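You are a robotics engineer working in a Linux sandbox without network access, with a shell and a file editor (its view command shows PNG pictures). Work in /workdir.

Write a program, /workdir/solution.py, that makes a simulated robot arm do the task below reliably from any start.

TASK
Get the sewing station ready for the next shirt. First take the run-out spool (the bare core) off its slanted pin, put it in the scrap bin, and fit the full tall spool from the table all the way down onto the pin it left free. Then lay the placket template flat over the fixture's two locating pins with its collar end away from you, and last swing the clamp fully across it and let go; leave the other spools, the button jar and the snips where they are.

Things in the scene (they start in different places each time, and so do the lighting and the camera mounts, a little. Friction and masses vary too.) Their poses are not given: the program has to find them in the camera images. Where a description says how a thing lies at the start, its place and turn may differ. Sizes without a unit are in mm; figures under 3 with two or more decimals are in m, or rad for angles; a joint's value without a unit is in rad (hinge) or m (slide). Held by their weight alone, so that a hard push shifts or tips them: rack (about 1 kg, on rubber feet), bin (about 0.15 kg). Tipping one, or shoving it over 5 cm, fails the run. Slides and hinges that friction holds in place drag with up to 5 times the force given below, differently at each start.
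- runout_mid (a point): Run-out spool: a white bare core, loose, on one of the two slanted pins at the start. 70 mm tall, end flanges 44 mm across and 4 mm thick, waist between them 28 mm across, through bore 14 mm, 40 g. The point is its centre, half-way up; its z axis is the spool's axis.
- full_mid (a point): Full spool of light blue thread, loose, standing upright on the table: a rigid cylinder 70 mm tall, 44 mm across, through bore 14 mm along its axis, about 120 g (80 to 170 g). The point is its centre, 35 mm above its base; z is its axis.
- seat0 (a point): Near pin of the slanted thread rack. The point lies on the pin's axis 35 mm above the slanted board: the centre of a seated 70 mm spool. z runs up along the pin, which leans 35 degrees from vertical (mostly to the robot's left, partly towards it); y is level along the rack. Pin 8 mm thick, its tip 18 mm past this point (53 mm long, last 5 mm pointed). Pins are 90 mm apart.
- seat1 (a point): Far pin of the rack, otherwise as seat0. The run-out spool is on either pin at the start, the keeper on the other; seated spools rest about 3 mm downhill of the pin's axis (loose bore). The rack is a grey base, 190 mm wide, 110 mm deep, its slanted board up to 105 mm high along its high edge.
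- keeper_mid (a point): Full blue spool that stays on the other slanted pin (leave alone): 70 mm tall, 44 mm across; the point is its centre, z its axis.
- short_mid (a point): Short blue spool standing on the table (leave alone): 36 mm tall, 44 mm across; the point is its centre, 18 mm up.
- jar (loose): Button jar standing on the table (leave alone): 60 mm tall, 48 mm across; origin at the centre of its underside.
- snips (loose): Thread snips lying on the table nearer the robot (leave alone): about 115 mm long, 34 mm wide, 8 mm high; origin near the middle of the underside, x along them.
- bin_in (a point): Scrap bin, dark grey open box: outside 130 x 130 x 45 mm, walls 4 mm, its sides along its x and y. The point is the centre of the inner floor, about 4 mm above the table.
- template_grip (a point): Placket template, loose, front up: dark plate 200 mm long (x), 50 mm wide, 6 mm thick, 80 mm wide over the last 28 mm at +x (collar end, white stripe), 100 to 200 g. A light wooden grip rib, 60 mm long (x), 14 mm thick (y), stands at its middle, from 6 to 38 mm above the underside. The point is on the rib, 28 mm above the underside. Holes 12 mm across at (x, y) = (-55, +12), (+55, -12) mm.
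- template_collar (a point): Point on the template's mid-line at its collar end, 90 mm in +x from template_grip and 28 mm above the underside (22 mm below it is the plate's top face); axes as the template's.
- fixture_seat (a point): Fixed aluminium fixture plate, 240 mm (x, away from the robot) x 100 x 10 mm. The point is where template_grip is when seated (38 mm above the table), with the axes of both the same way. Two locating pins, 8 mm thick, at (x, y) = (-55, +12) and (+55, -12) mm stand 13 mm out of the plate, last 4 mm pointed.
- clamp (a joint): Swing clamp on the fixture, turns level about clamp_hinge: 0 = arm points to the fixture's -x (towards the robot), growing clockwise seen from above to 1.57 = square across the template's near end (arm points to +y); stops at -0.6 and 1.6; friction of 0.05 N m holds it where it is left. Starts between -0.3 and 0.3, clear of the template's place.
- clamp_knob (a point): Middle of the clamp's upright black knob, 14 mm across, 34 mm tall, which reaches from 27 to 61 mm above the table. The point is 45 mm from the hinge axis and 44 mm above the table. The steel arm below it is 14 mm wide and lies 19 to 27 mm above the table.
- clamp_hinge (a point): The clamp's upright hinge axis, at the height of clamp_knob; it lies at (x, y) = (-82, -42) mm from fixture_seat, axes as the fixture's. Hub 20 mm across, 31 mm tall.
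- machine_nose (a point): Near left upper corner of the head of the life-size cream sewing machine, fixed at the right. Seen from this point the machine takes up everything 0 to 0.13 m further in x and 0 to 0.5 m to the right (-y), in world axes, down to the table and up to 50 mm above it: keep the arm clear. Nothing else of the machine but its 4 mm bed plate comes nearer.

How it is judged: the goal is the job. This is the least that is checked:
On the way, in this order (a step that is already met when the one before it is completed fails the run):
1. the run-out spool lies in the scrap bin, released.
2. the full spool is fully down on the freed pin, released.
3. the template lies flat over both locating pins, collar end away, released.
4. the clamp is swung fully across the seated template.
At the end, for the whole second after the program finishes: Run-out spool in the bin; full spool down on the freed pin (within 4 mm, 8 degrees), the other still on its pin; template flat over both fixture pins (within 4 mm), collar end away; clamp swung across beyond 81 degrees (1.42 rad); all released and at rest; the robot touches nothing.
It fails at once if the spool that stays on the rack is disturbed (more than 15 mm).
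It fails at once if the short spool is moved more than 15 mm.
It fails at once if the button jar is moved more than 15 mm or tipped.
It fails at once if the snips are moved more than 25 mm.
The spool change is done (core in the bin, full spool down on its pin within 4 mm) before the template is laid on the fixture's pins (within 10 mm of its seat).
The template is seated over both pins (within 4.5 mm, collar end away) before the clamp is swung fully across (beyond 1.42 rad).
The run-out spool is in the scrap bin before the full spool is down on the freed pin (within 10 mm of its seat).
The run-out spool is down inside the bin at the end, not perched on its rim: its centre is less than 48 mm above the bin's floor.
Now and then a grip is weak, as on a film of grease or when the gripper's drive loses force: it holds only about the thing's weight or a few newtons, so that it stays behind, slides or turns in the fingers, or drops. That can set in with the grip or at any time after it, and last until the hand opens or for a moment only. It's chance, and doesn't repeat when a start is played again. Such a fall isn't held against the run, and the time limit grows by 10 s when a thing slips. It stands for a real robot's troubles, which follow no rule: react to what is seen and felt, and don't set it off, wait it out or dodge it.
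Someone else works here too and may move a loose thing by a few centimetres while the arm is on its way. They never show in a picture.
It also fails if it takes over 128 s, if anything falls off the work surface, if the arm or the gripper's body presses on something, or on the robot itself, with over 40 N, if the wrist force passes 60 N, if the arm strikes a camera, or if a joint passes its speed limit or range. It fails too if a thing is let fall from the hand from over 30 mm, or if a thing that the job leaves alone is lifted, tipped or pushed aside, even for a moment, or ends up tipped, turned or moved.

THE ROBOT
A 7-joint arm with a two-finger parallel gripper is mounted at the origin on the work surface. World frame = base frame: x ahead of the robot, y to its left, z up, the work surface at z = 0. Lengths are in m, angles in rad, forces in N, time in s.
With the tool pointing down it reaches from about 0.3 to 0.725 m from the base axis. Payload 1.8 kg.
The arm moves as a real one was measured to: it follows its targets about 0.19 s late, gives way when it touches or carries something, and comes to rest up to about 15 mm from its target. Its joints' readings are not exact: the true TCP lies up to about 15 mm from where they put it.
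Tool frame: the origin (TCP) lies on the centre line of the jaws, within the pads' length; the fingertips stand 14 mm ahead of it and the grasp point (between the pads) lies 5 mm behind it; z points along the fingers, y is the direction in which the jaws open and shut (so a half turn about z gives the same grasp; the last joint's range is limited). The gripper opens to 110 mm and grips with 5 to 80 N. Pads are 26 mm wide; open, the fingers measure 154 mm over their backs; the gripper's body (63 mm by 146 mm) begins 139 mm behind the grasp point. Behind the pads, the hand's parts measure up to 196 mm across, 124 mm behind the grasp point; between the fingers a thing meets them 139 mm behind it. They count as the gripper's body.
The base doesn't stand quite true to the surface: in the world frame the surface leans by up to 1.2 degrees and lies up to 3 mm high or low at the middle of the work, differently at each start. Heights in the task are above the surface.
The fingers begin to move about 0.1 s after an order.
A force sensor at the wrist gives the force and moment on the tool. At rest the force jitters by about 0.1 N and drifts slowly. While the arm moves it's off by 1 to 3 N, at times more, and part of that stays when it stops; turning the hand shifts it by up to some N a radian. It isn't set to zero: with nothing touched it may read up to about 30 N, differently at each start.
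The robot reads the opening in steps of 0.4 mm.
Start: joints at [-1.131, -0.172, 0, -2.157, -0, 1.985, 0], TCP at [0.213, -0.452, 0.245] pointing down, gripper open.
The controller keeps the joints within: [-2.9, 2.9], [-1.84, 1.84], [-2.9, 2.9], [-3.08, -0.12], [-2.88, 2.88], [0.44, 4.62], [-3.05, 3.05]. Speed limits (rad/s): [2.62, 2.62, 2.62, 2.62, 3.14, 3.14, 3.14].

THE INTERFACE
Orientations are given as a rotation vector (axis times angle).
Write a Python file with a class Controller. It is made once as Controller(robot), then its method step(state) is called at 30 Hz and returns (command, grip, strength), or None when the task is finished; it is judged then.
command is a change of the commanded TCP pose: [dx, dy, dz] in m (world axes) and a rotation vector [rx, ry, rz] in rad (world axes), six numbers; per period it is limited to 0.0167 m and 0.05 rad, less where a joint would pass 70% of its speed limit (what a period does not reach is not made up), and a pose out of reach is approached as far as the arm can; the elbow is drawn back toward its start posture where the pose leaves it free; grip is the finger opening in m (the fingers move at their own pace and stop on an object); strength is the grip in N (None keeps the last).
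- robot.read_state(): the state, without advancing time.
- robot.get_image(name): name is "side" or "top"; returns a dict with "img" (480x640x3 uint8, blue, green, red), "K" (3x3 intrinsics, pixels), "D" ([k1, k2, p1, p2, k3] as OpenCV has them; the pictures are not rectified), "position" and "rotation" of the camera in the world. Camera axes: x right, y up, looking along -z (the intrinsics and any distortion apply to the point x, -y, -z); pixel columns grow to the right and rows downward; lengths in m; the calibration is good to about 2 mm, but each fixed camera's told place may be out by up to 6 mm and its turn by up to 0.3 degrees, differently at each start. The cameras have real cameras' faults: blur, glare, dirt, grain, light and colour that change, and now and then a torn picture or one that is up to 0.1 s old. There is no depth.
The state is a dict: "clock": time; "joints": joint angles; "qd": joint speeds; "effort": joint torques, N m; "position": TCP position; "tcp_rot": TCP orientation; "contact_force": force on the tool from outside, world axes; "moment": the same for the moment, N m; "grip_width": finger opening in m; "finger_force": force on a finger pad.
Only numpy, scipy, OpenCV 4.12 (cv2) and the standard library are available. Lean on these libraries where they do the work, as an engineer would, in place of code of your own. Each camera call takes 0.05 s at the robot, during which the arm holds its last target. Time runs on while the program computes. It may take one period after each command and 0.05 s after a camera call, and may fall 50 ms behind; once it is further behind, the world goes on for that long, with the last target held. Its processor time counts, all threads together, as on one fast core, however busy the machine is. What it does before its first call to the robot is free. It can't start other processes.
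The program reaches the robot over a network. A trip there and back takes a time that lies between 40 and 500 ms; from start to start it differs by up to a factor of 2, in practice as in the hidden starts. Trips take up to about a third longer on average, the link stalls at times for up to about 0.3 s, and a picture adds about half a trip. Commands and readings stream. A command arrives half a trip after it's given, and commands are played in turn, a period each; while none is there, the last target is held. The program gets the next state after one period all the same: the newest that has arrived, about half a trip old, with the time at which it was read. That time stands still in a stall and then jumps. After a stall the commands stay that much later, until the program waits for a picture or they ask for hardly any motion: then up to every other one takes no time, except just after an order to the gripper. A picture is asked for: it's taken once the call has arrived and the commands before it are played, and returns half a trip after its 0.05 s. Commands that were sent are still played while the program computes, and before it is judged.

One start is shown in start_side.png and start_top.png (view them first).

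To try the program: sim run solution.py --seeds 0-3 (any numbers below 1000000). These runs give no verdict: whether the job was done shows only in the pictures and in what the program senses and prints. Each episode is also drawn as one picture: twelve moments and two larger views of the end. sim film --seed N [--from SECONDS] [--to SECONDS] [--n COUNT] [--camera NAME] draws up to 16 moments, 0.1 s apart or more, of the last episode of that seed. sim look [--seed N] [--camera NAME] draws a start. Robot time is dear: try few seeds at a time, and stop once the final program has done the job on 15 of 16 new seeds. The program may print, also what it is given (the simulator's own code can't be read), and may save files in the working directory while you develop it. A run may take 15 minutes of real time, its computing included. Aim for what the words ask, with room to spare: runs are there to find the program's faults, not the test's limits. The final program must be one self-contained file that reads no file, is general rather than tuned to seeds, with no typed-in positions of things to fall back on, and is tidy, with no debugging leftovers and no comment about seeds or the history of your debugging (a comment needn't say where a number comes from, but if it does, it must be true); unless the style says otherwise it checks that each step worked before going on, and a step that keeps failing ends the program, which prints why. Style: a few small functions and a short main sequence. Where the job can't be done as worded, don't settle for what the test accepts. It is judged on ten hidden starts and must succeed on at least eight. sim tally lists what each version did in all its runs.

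View /workdir/start_side.png

View /workdir/start_top.png

```bash
cd /workdir; ls -la; sim --help; sim run --help; sim look --help; sim film --help; nproc; python3 -c "import cv2,scipy,numpy;print(cv2.__version__,scipy.__version__,numpy.__version__)"; pip list 2>/dev/null
```

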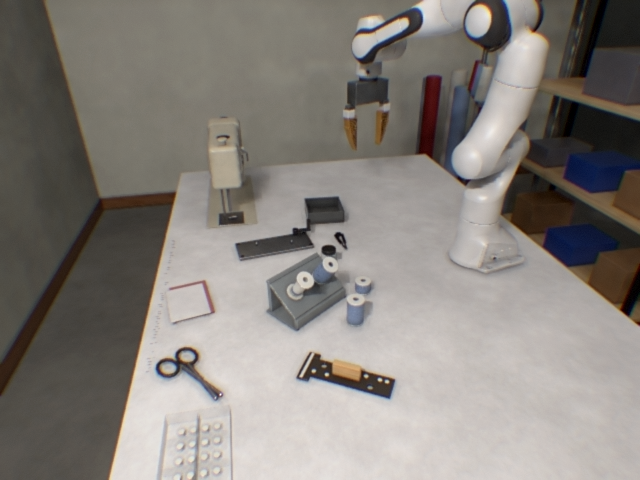

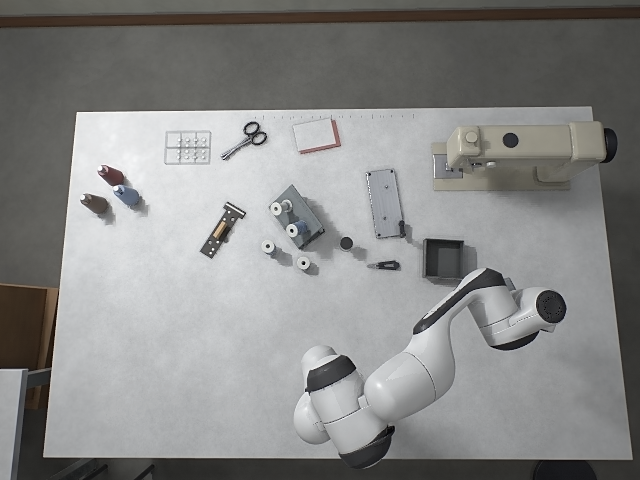

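```text
total 696
drwxr-xr-x  3 agent agent   4096 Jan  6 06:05 .
drwxr-xr-x 23 root  root    4096 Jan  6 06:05 ..
drwxr-xr-x  2 agent agent   4096 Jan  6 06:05 pics
-rw-r--r--  1 agent agent 366331 Jan  1  1970 start_side.png
-rw-r--r--  1 agent agent 329697 Jan  1  1970 start_top.png
usage: sim [-h] {run,look,film,tally} ...

positional arguments:
  {run,look,film,tally}

options:
  -h, --help            show this help message and exit
usage: sim run [-h] [--seeds SEEDS] [--film] program

positional arguments:
  program

options:
  -h, --help     show this help message and exit
  --seeds SEEDS
  --film
usage: sim look [-h] [--seed SEED] [--camera CAMERA]

options:
  -h, --help       show this help message and exit
  --seed SEED
  --camera CAMERA
usage: sim film [-h] [--seed SEED] [--from START] [--to STOP] [--n N]
                [--camera CAMERA]

options:
  -h, --help       show this help message and exit
  --seed SEED
  --from START
  --to STOP
  --n N
  --camera CAMERA
4
4.12.0 1.16.1 2.3.5
```

```bash
cd /workdir; mkdir -p dev data; cat > dev/grab.py <<'E'
import numpy as np, pickle, time, os
class Controller:
    def __init__(s, robot):
        s.r=robot; s.n=0
    def step(s, st):
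        out=[]
        for i in range(4):
            for n in ('top','side'):
                out.append((n,s.r.get_image(n)))
                print(n, s.r.read_state()['clock'])
        print(st)
        for n,d in out[:2]: print(n,{k:v for k,v in d.items() if k!='img'})
        pickle.dump((out,st),open('/workdir/data/start_%d.pkl'%int(time.time()*1000),'wb'))
        return None
E
sim run dev/grab.py --seeds 0-1; ls data pics; sim look --seed 2; sim tally
```

```text
seed 0: ran (4.85 s)
  peaks (forces smoothed over 0.04 s; joint_speed as a share of its limit): {'wrist_N': 0.05, 'joint_speed': 0.0}
  printed:
    top 0.325
    side 0.75
    top 1.1917
    side 1.6333
    top 2.0833
    side 2.5083
    top 2.975
    side 3.425
    {'clock': 0.0, 'joints': array([-1.13100542e+00, -1.68436000e-01,  1.01305930e-05, -2.15627615e+00,
           -4.07704281e-07,  1.98517480e+00,  1.01008443e-05]), 'qd': array([-1.23015044e-03, -4.56739455e-05, -5.98661734e-04,  8.65510074e-04,
            1.12420918e-03,  2.22940014e-03, -9.08299337e-04]), 'effort': array([ -0.12276252, -27.34415863,  -0.31893173,  25.35756306,
             0.7455061 ,   2.69137075,   0.04269493]), 'position': array([ 0.21286732, -0.45239262,  0.24371115]), 'tcp_rot': array([-2.65130141,  1.68262658,  0.0035351 ]), 'contact_force': array([  9.4589436 ,  18.52933302, -31.05891029]), 'moment': array([ 0.55338787, -0.0235027 ,  0.15110047]), 'finger_force': 0.0, 'grip_width': 0.110595}
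    top {'K': array([[490.5 ,   0.  , 316.42],
           [  0.  , 490.5 , 217.2 ],
           [  0.  ,   0.  ,   1.  ]]), 'D': array([-0.,  0.,  0.,  0.,  0.]), 'position': array([0.21101526, 0.00684002, 1.67100313]), 'rotation': array([ 0.15452762, -0.13938032, -1.5740303 ])}
    side {'K': array([[433.78,   0.  , 318.95],
           [  0.  , 433.28, 238.38],
           [  0.  ,   0.  ,   1.  ]]), 'D': array([-0.05472,  0.0615 ,  0.0004 ,  0.00075, -0.02051]), 'position': array([0.67871312, 1.0186412 , 0.69448487]), 'rotation': array([0.15728585, 1.55069371, 2.57413074])}
seed 1: ran (4.14 s)
  peaks (forces smoothed over 0.04 s; joint_speed as a share of its limit): {'wrist_N': 0.06, 'joint_speed': 0.0}
  printed:
    top 0.25
    side 0.6
    top 0.9583
    side 1.3083
    top 1.6583
    side 2.025
    top 2.3667
    side 2.7417
    {'clock': 0.0, 'joints': array([-1.13099883e+00, -1.68441755e-01,  1.13433995e-06, -2.15628337e+00,
            1.62442827e-06,  1.98518858e+00, -2.72321396e-06]), 'qd': array([-1.08283095e-03,  1.47246190e-04,  1.12300240e-03,  1.33963614e-03,
            6.39828802e-04,  6.73737756e-04,  4.67467648e-05]), 'effort': array([  0.42244768, -27.45635452,   0.31409233,  25.33417297,
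             0.78241149,   2.67924844,   0.04229086]), 'position': array([ 0.21286782, -0.45239474,  0.24371182]), 'tcp_rot': array([-2.65131278,  1.6826157 ,  0.00351592]), 'contact_force': array([  2.85581172, -17.4155481 ,  -8.00224162]), 'moment': array([ 0.0407581 , -0.01122307,  0.00997529]), 'finger_force': 0.0, 'grip_width': 0.110595}
    top {'K': array([[490.5 ,   0.  , 316.42],
           [  0.  , 490.5 , 217.2 ],
           [  0.  ,   0.  ,   1.  ]]), 'D': array([-0.,  0.,  0.,  0.,  0.]), 'position': array([0.22095831, 0.03786912, 1.69402337]), 'rotation': array([ 0.14111243, -0.137152  , -1.58655448])}
    side {'K': array([[433.78,   0.  , 318.95],
           [  0.  , 433.28, 238.38],
           [  0.  ,   0.  ,   1.  ]]), 'D': array([-0.05472,  0.0615 ,  0.0004 ,  0.00075, -0.02051]), 'position': array([0.6895222 , 1.04140068, 0.69081791]), 'rotation': array([0.14366901, 1.54456757, 2.53994919])}
2 run
data:
start_1799215529536.pkl
start_1799215529976.pkl

pics:
picture: /workdir/pics/look_1.png
version 1, dev/grab.py: 2 runs, on seeds 0-1; peak wrist force 0 N, highest fall 0 mm, largest shift of a thing to be left alone 0 mm
The program as it stands hasn't run.
```

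```bash
cd /workdir; sed -i 's/range(4)/range(2)/; /print/d' dev/grab.py; sed -i '/for n,d in out/d' dev/grab.py; sim run dev/grab.py --seeds 2-11 | grep seed; cat > dev/v.py <<'E'
import pickle,glob,cv2,numpy as np
fs=sorted(glob.glob('data/start_*.pkl'))
T=[];S=[]
for f in fs:
    o,st=pickle.load(open(f,'rb'))
    print(f,o[0][1]['position'],o[1][1]['position'])
    T.append(o[0][1]['img'][120:320,170:500]);S.append(o[1][1]['img'][170:430,170:450])
g=lambda L,n,s:cv2.resize(np.vstack([np.hstack(L[i:i+n]) for i in range(0,len(L),n)]),None,fx=s,fy=s,interpolation=cv2.INTER_CUBIC)
cv2.imwrite('pics/T.png',g(T,3,2));cv2.imwrite('pics/S.png',g(S,4,1.8))
E
python3 dev/v.py
```

View /workdir/pics/T.png

View /workdir/pics/S.png

```text
seed 2: ran (2.68 s)
seed 3: ran (2.73 s)
seed 4: ran (2.72 s)
seed 5: ran (3.02 s)
seed 6: ran (2.83 s)
seed 7: ran (2.66 s)
seed 8: ran (3.16 s)
seed 9: ran (2.93 s)
seed 10: ran (2.68 s)
seed 11: ran (3.39 s)
data/start_1799215529536.pkl [0.22095831 0.03786912 1.69402337] [0.6895222  1.04140068 0.69081791]
data/start_1799215529976.pkl [0.21101526 0.00684002 1.67100313] [0.67871312 1.0186412  0.69448487]
data/start_1799215551365.pkl [0.19839739 0.02946158 1.69329046] [0.6717768  1.03452738 0.73105817]
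data/start_1799215551767.pkl [0.18379946 0.02642952 1.68760057] [0.64442744 1.04622487 0.68828614]
data/start_1799215552117.pkl [0.21391754 0.02889533 1.69923452] [0.70201393 1.01600112 0.70689535]
data/start_1799215552647.pkl [0.20350544 0.01898051 1.67978097] [0.661335   1.02515094 0.71695553]
data/start_1799215558417.pkl [ 1.74057673e-01 -5.74878401e-04  1.67170546e+00] [0.65337928 1.01050353 0.72023911]
data/start_1799215558441.pkl [0.2540779  0.01599526 1.68881715] [0.68855315 1.02445164 0.697211  ]
data/start_1799215559499.pkl [0.23661988 0.04728376 1.68687889] [0.69807601 1.02916017 0.7161207 ]
data/start_1799215560445.pkl [0.22609874 0.04743093 1.69705387] [0.7009742  1.04782914 0.69275725]
data/start_1799215564756.pkl [0.25288041 0.01338697 1.70454986] [0.70538612 1.03967415 0.72616452]
data/start_1799215565723.pkl [0.18669705 0.03900911 1.6950438 ] [0.67963979 1.02894695 0.71570467]
```

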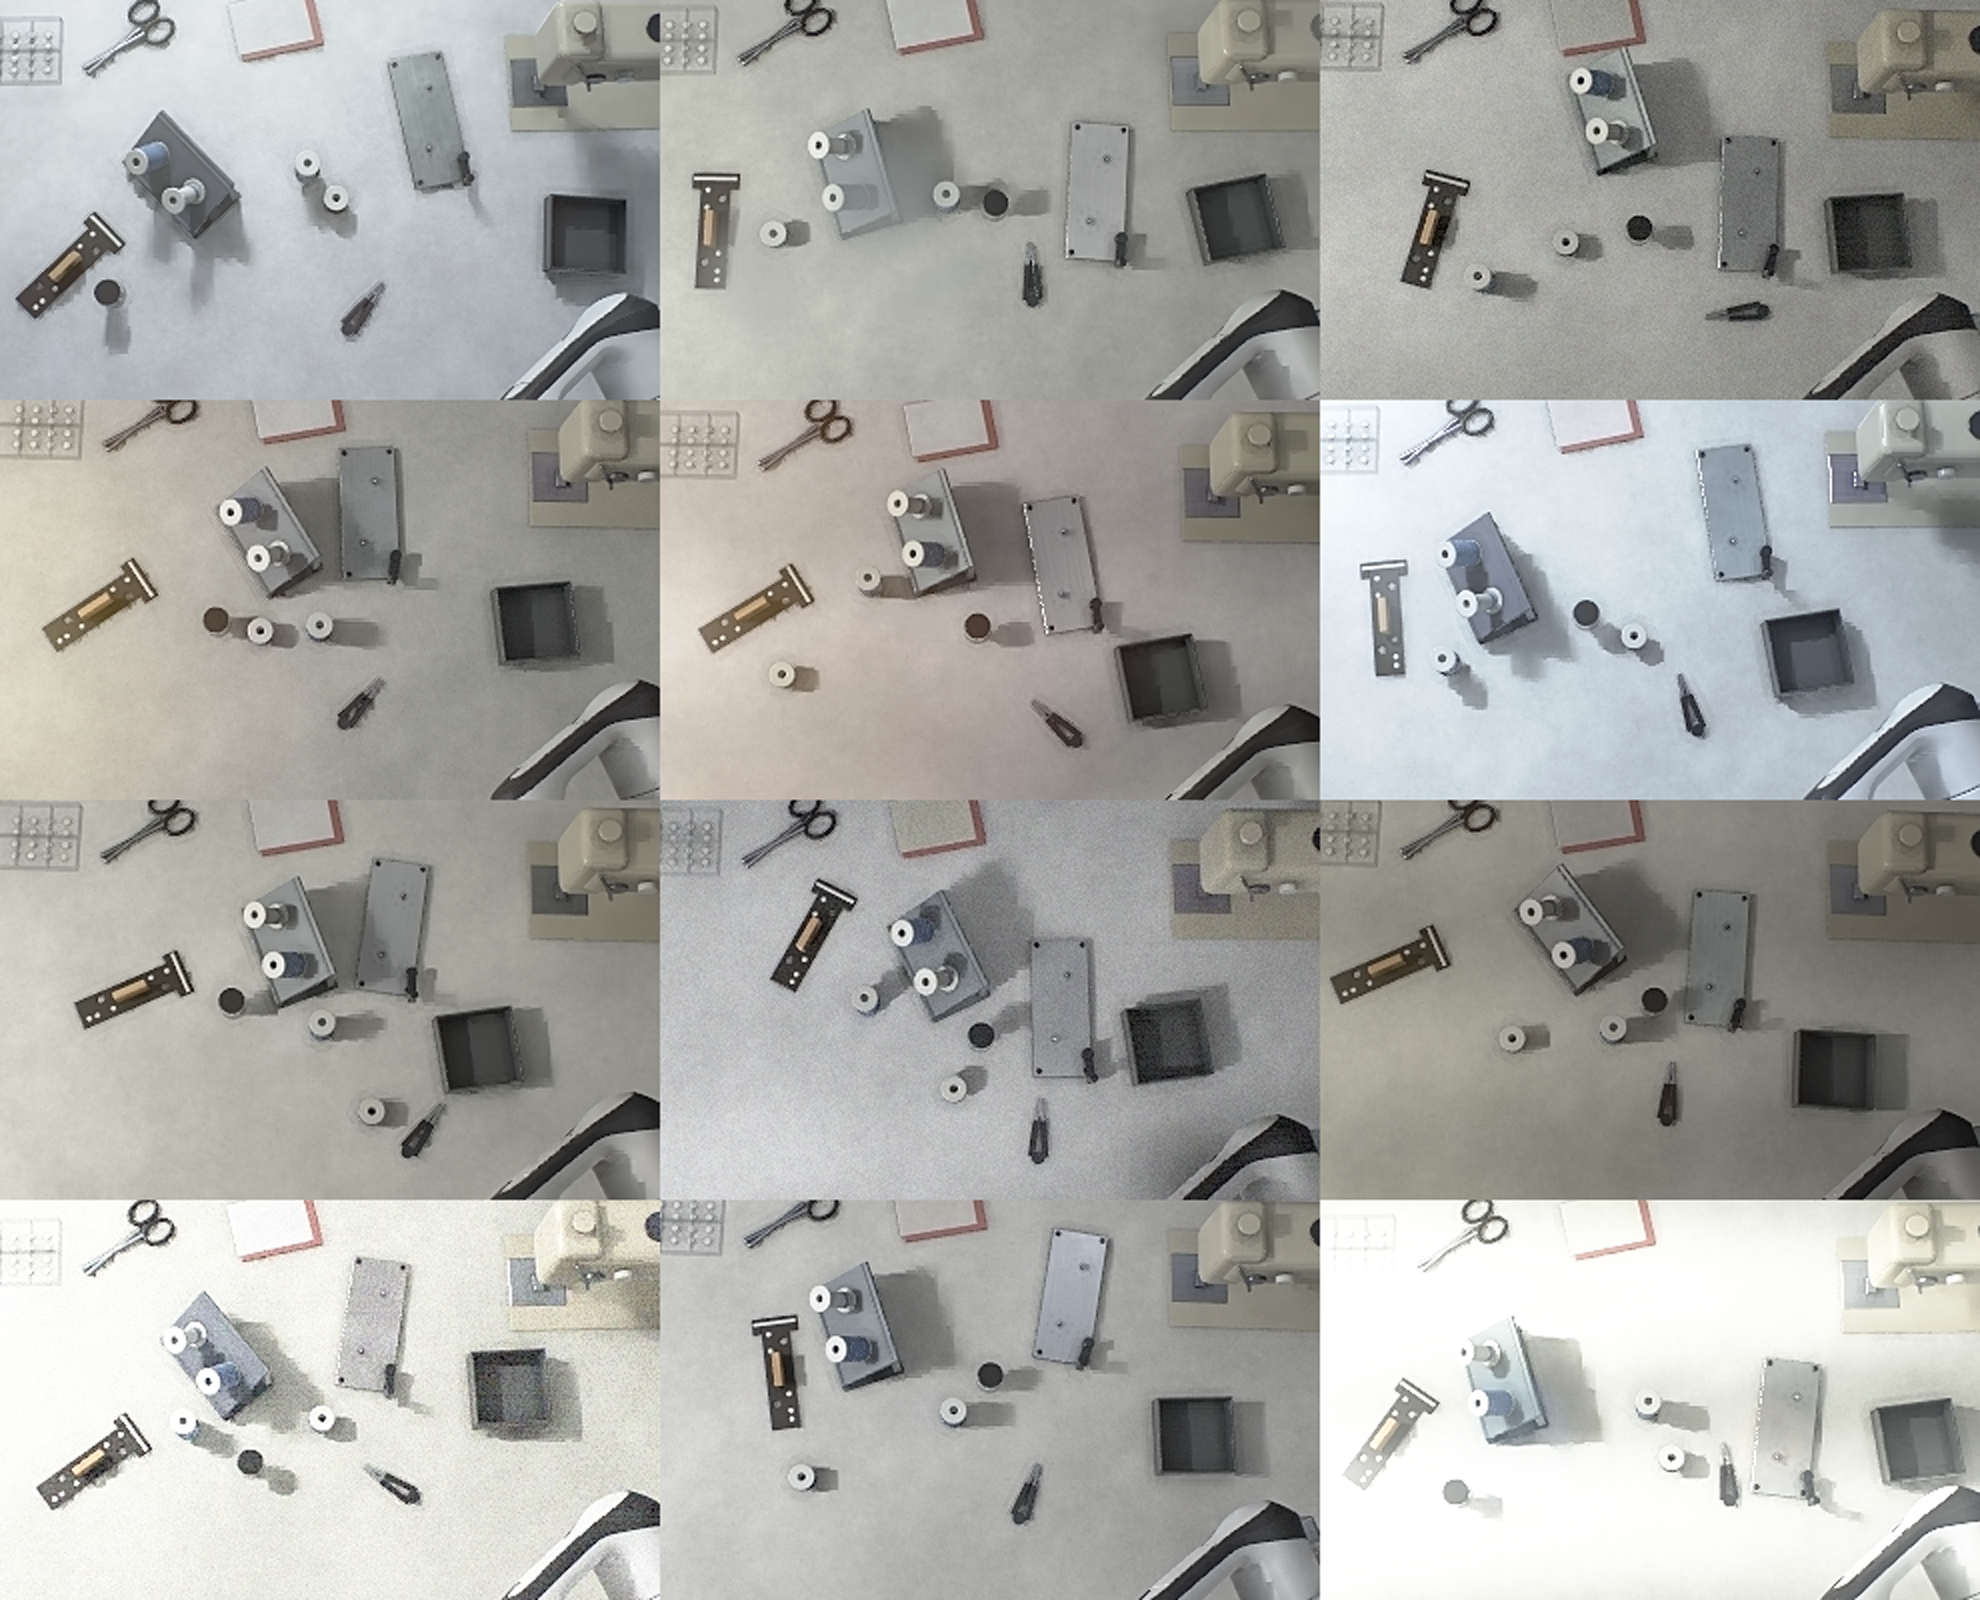

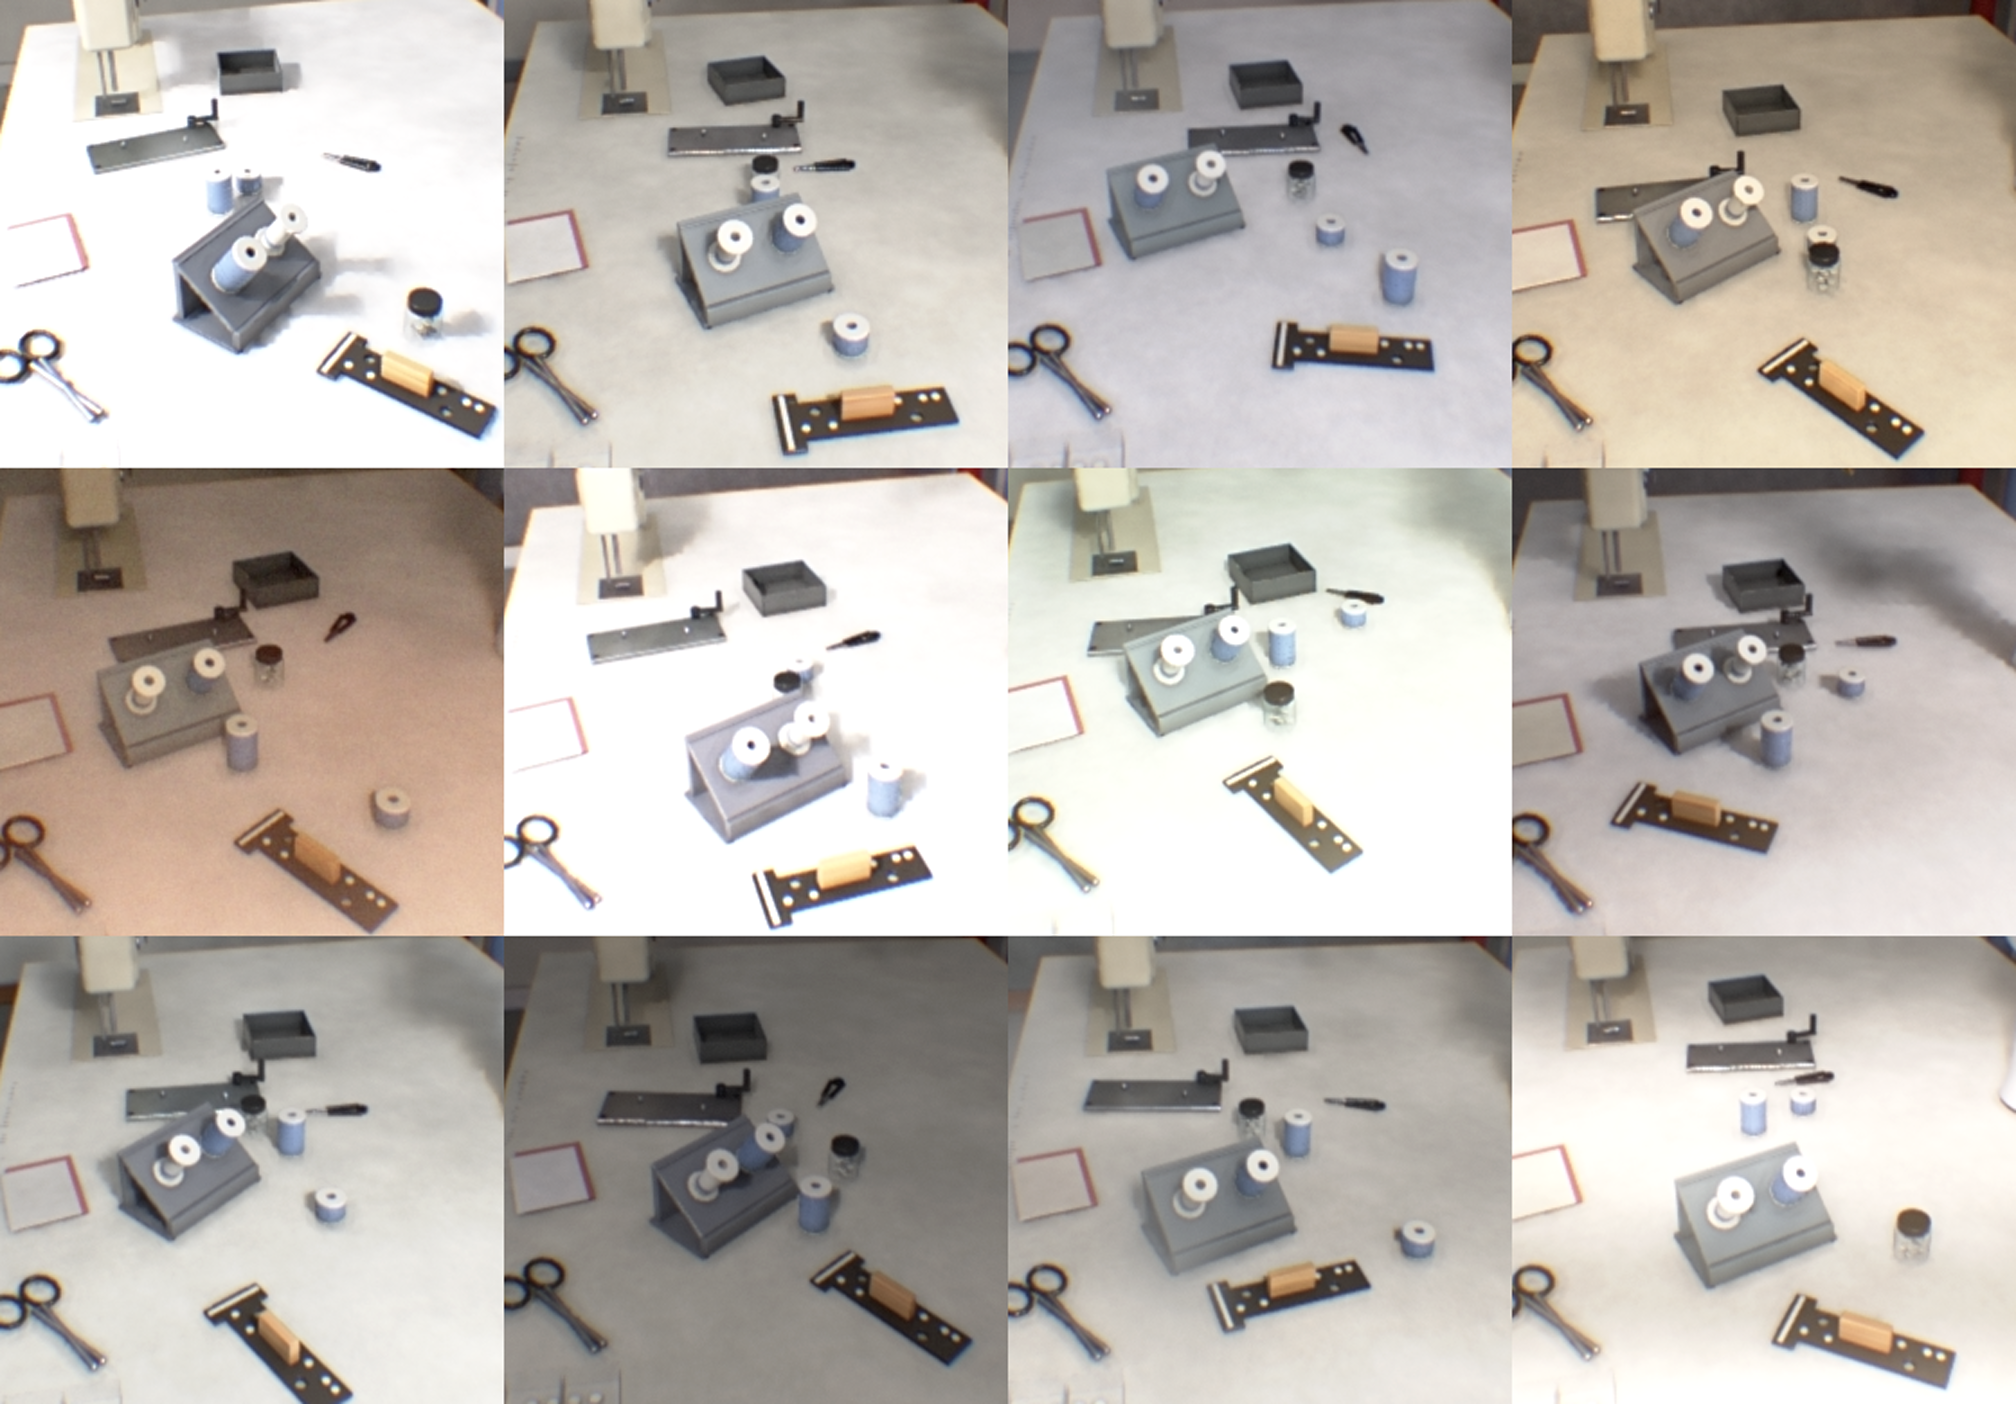

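```bash
cd /workdir; cat > dev/explore.py <<'E'
import numpy as np, pickle, time
from scipy.spatial.transform import Rotation as R
def tool(yaw,tilt=0,az=0):
    # yaw: direction of jaw axis ; tilt of hand's back toward azimuth az
    z=np.array([0,0,-1.]);y=np.array([np.cos(yaw),np.sin(yaw),0]);M=R.from_matrix(np.c_[np.cross(y,z),y,z])
    return R.from_rotvec(tilt*np.array([-np.sin(az),np.cos(az),0]))*M
class Controller:
    def __init__(s, robot):
        s.r=robot; s.g=None; s.log=[]; s.pics=[]; s.grip=.11
    def step(s, st):
        s.st=st
        if s.g is None:
            s.p=st['position'].copy(); s.R=R.from_rotvec(st['tcp_rot']); s.g=s.main()
        c=next(s.g,None)
        if c is None:
            pickle.dump((s.log,s.pics),open('/workdir/data/ex_%d.pkl'%int(time.time()*1000),'wb')); return None
        s.p=s.p+c[:3]; s.R=R.from_rotvec(c[3:])*s.R
        s.log.append((st,s.p.copy(),s.R.as_rotvec()))
        return c,s.grip,40
    def move(s,p,Rr,v=.25):
        d=np.array(p)-s.p; w=(Rr*s.R.inv()).as_rotvec()
        n=int(30*max(np.linalg.norm(d)/v,np.linalg.norm(w)/.7,.3))
        t=np.linspace(0,1,n+1); u=np.diff(t*t*(3-2*t))
        for k in u: yield np.r_[d*k,w*k]
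    def wait(s,n):
        for i in range(n): yield np.zeros(6)
    def snap(s):
        a=s.r.get_image('top');b=s.r.get_image('side');s.pics.append((a,b,s.r.read_state()))
    def main(s):
        s.snap()
        d=np.radians
        for p,Rr,g in [((.35,-.25,.2),tool(d(-90)),.11),((.55,-.12,.17),tool(d(-90)),.02),((.45,0,.17),tool(d(-90)),.06),((.55,.15,.22),tool(d(-90)),.06),
                     ((.55,.15,.22),tool(d(-30)),.06),((.55,.18,.22),tool(d(20),d(35),d(110)),.06),((.55,.18,.22),tool(d(-70),d(35),d(110)),.06),((.45,.38,.12),tool(d(-90)),.06),((.45,.38,.12),tool(d(0)),.11),
                     ((.45,.38,.12),tool(d(-90),d(30),d(90)),.11),((.35,.2,.15),tool(d(0),d(30),d(90)),.044),((.35,.0,.15),tool(d(0),d(30),d(-90)),.044),((.40,.0,.17),tool(d(-90),d(25),d(0)),.044),((.55,-.1,.2),tool(d(-90)),.044)]:
            s.grip=g
            yield from s.move(p,Rr); yield from s.wait(30); s.snap()
        for ax in range(3):
            for sg in (1,-1):
                for i in range(60):
                    c=np.zeros(6);c[ax]=sg*.0004; yield c
                yield from s.wait(20)
E
sim run dev/explore.py --seeds 1; ls data
```

```text
seed 1: ran (63.98 s)
  peaks (forces smoothed over 0.04 s; joint_speed as a share of its limit): {'wrist_N': 3.07, 'joint_speed': 0.43}
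seed 1 drawn, picture: /workdir/pics/film_13_1.png
1 run
ex_1799215729155.pkl
start_1799215529536.pkl
start_1799215529976.pkl
start_1799215551365.pkl
start_1799215551767.pkl
start_1799215552117.pkl
start_1799215552647.pkl
start_1799215558417.pkl
start_1799215558441.pkl
start_1799215559499.pkl
start_1799215560445.pkl
start_1799215564756.pkl
start_1799215565723.pkl
```

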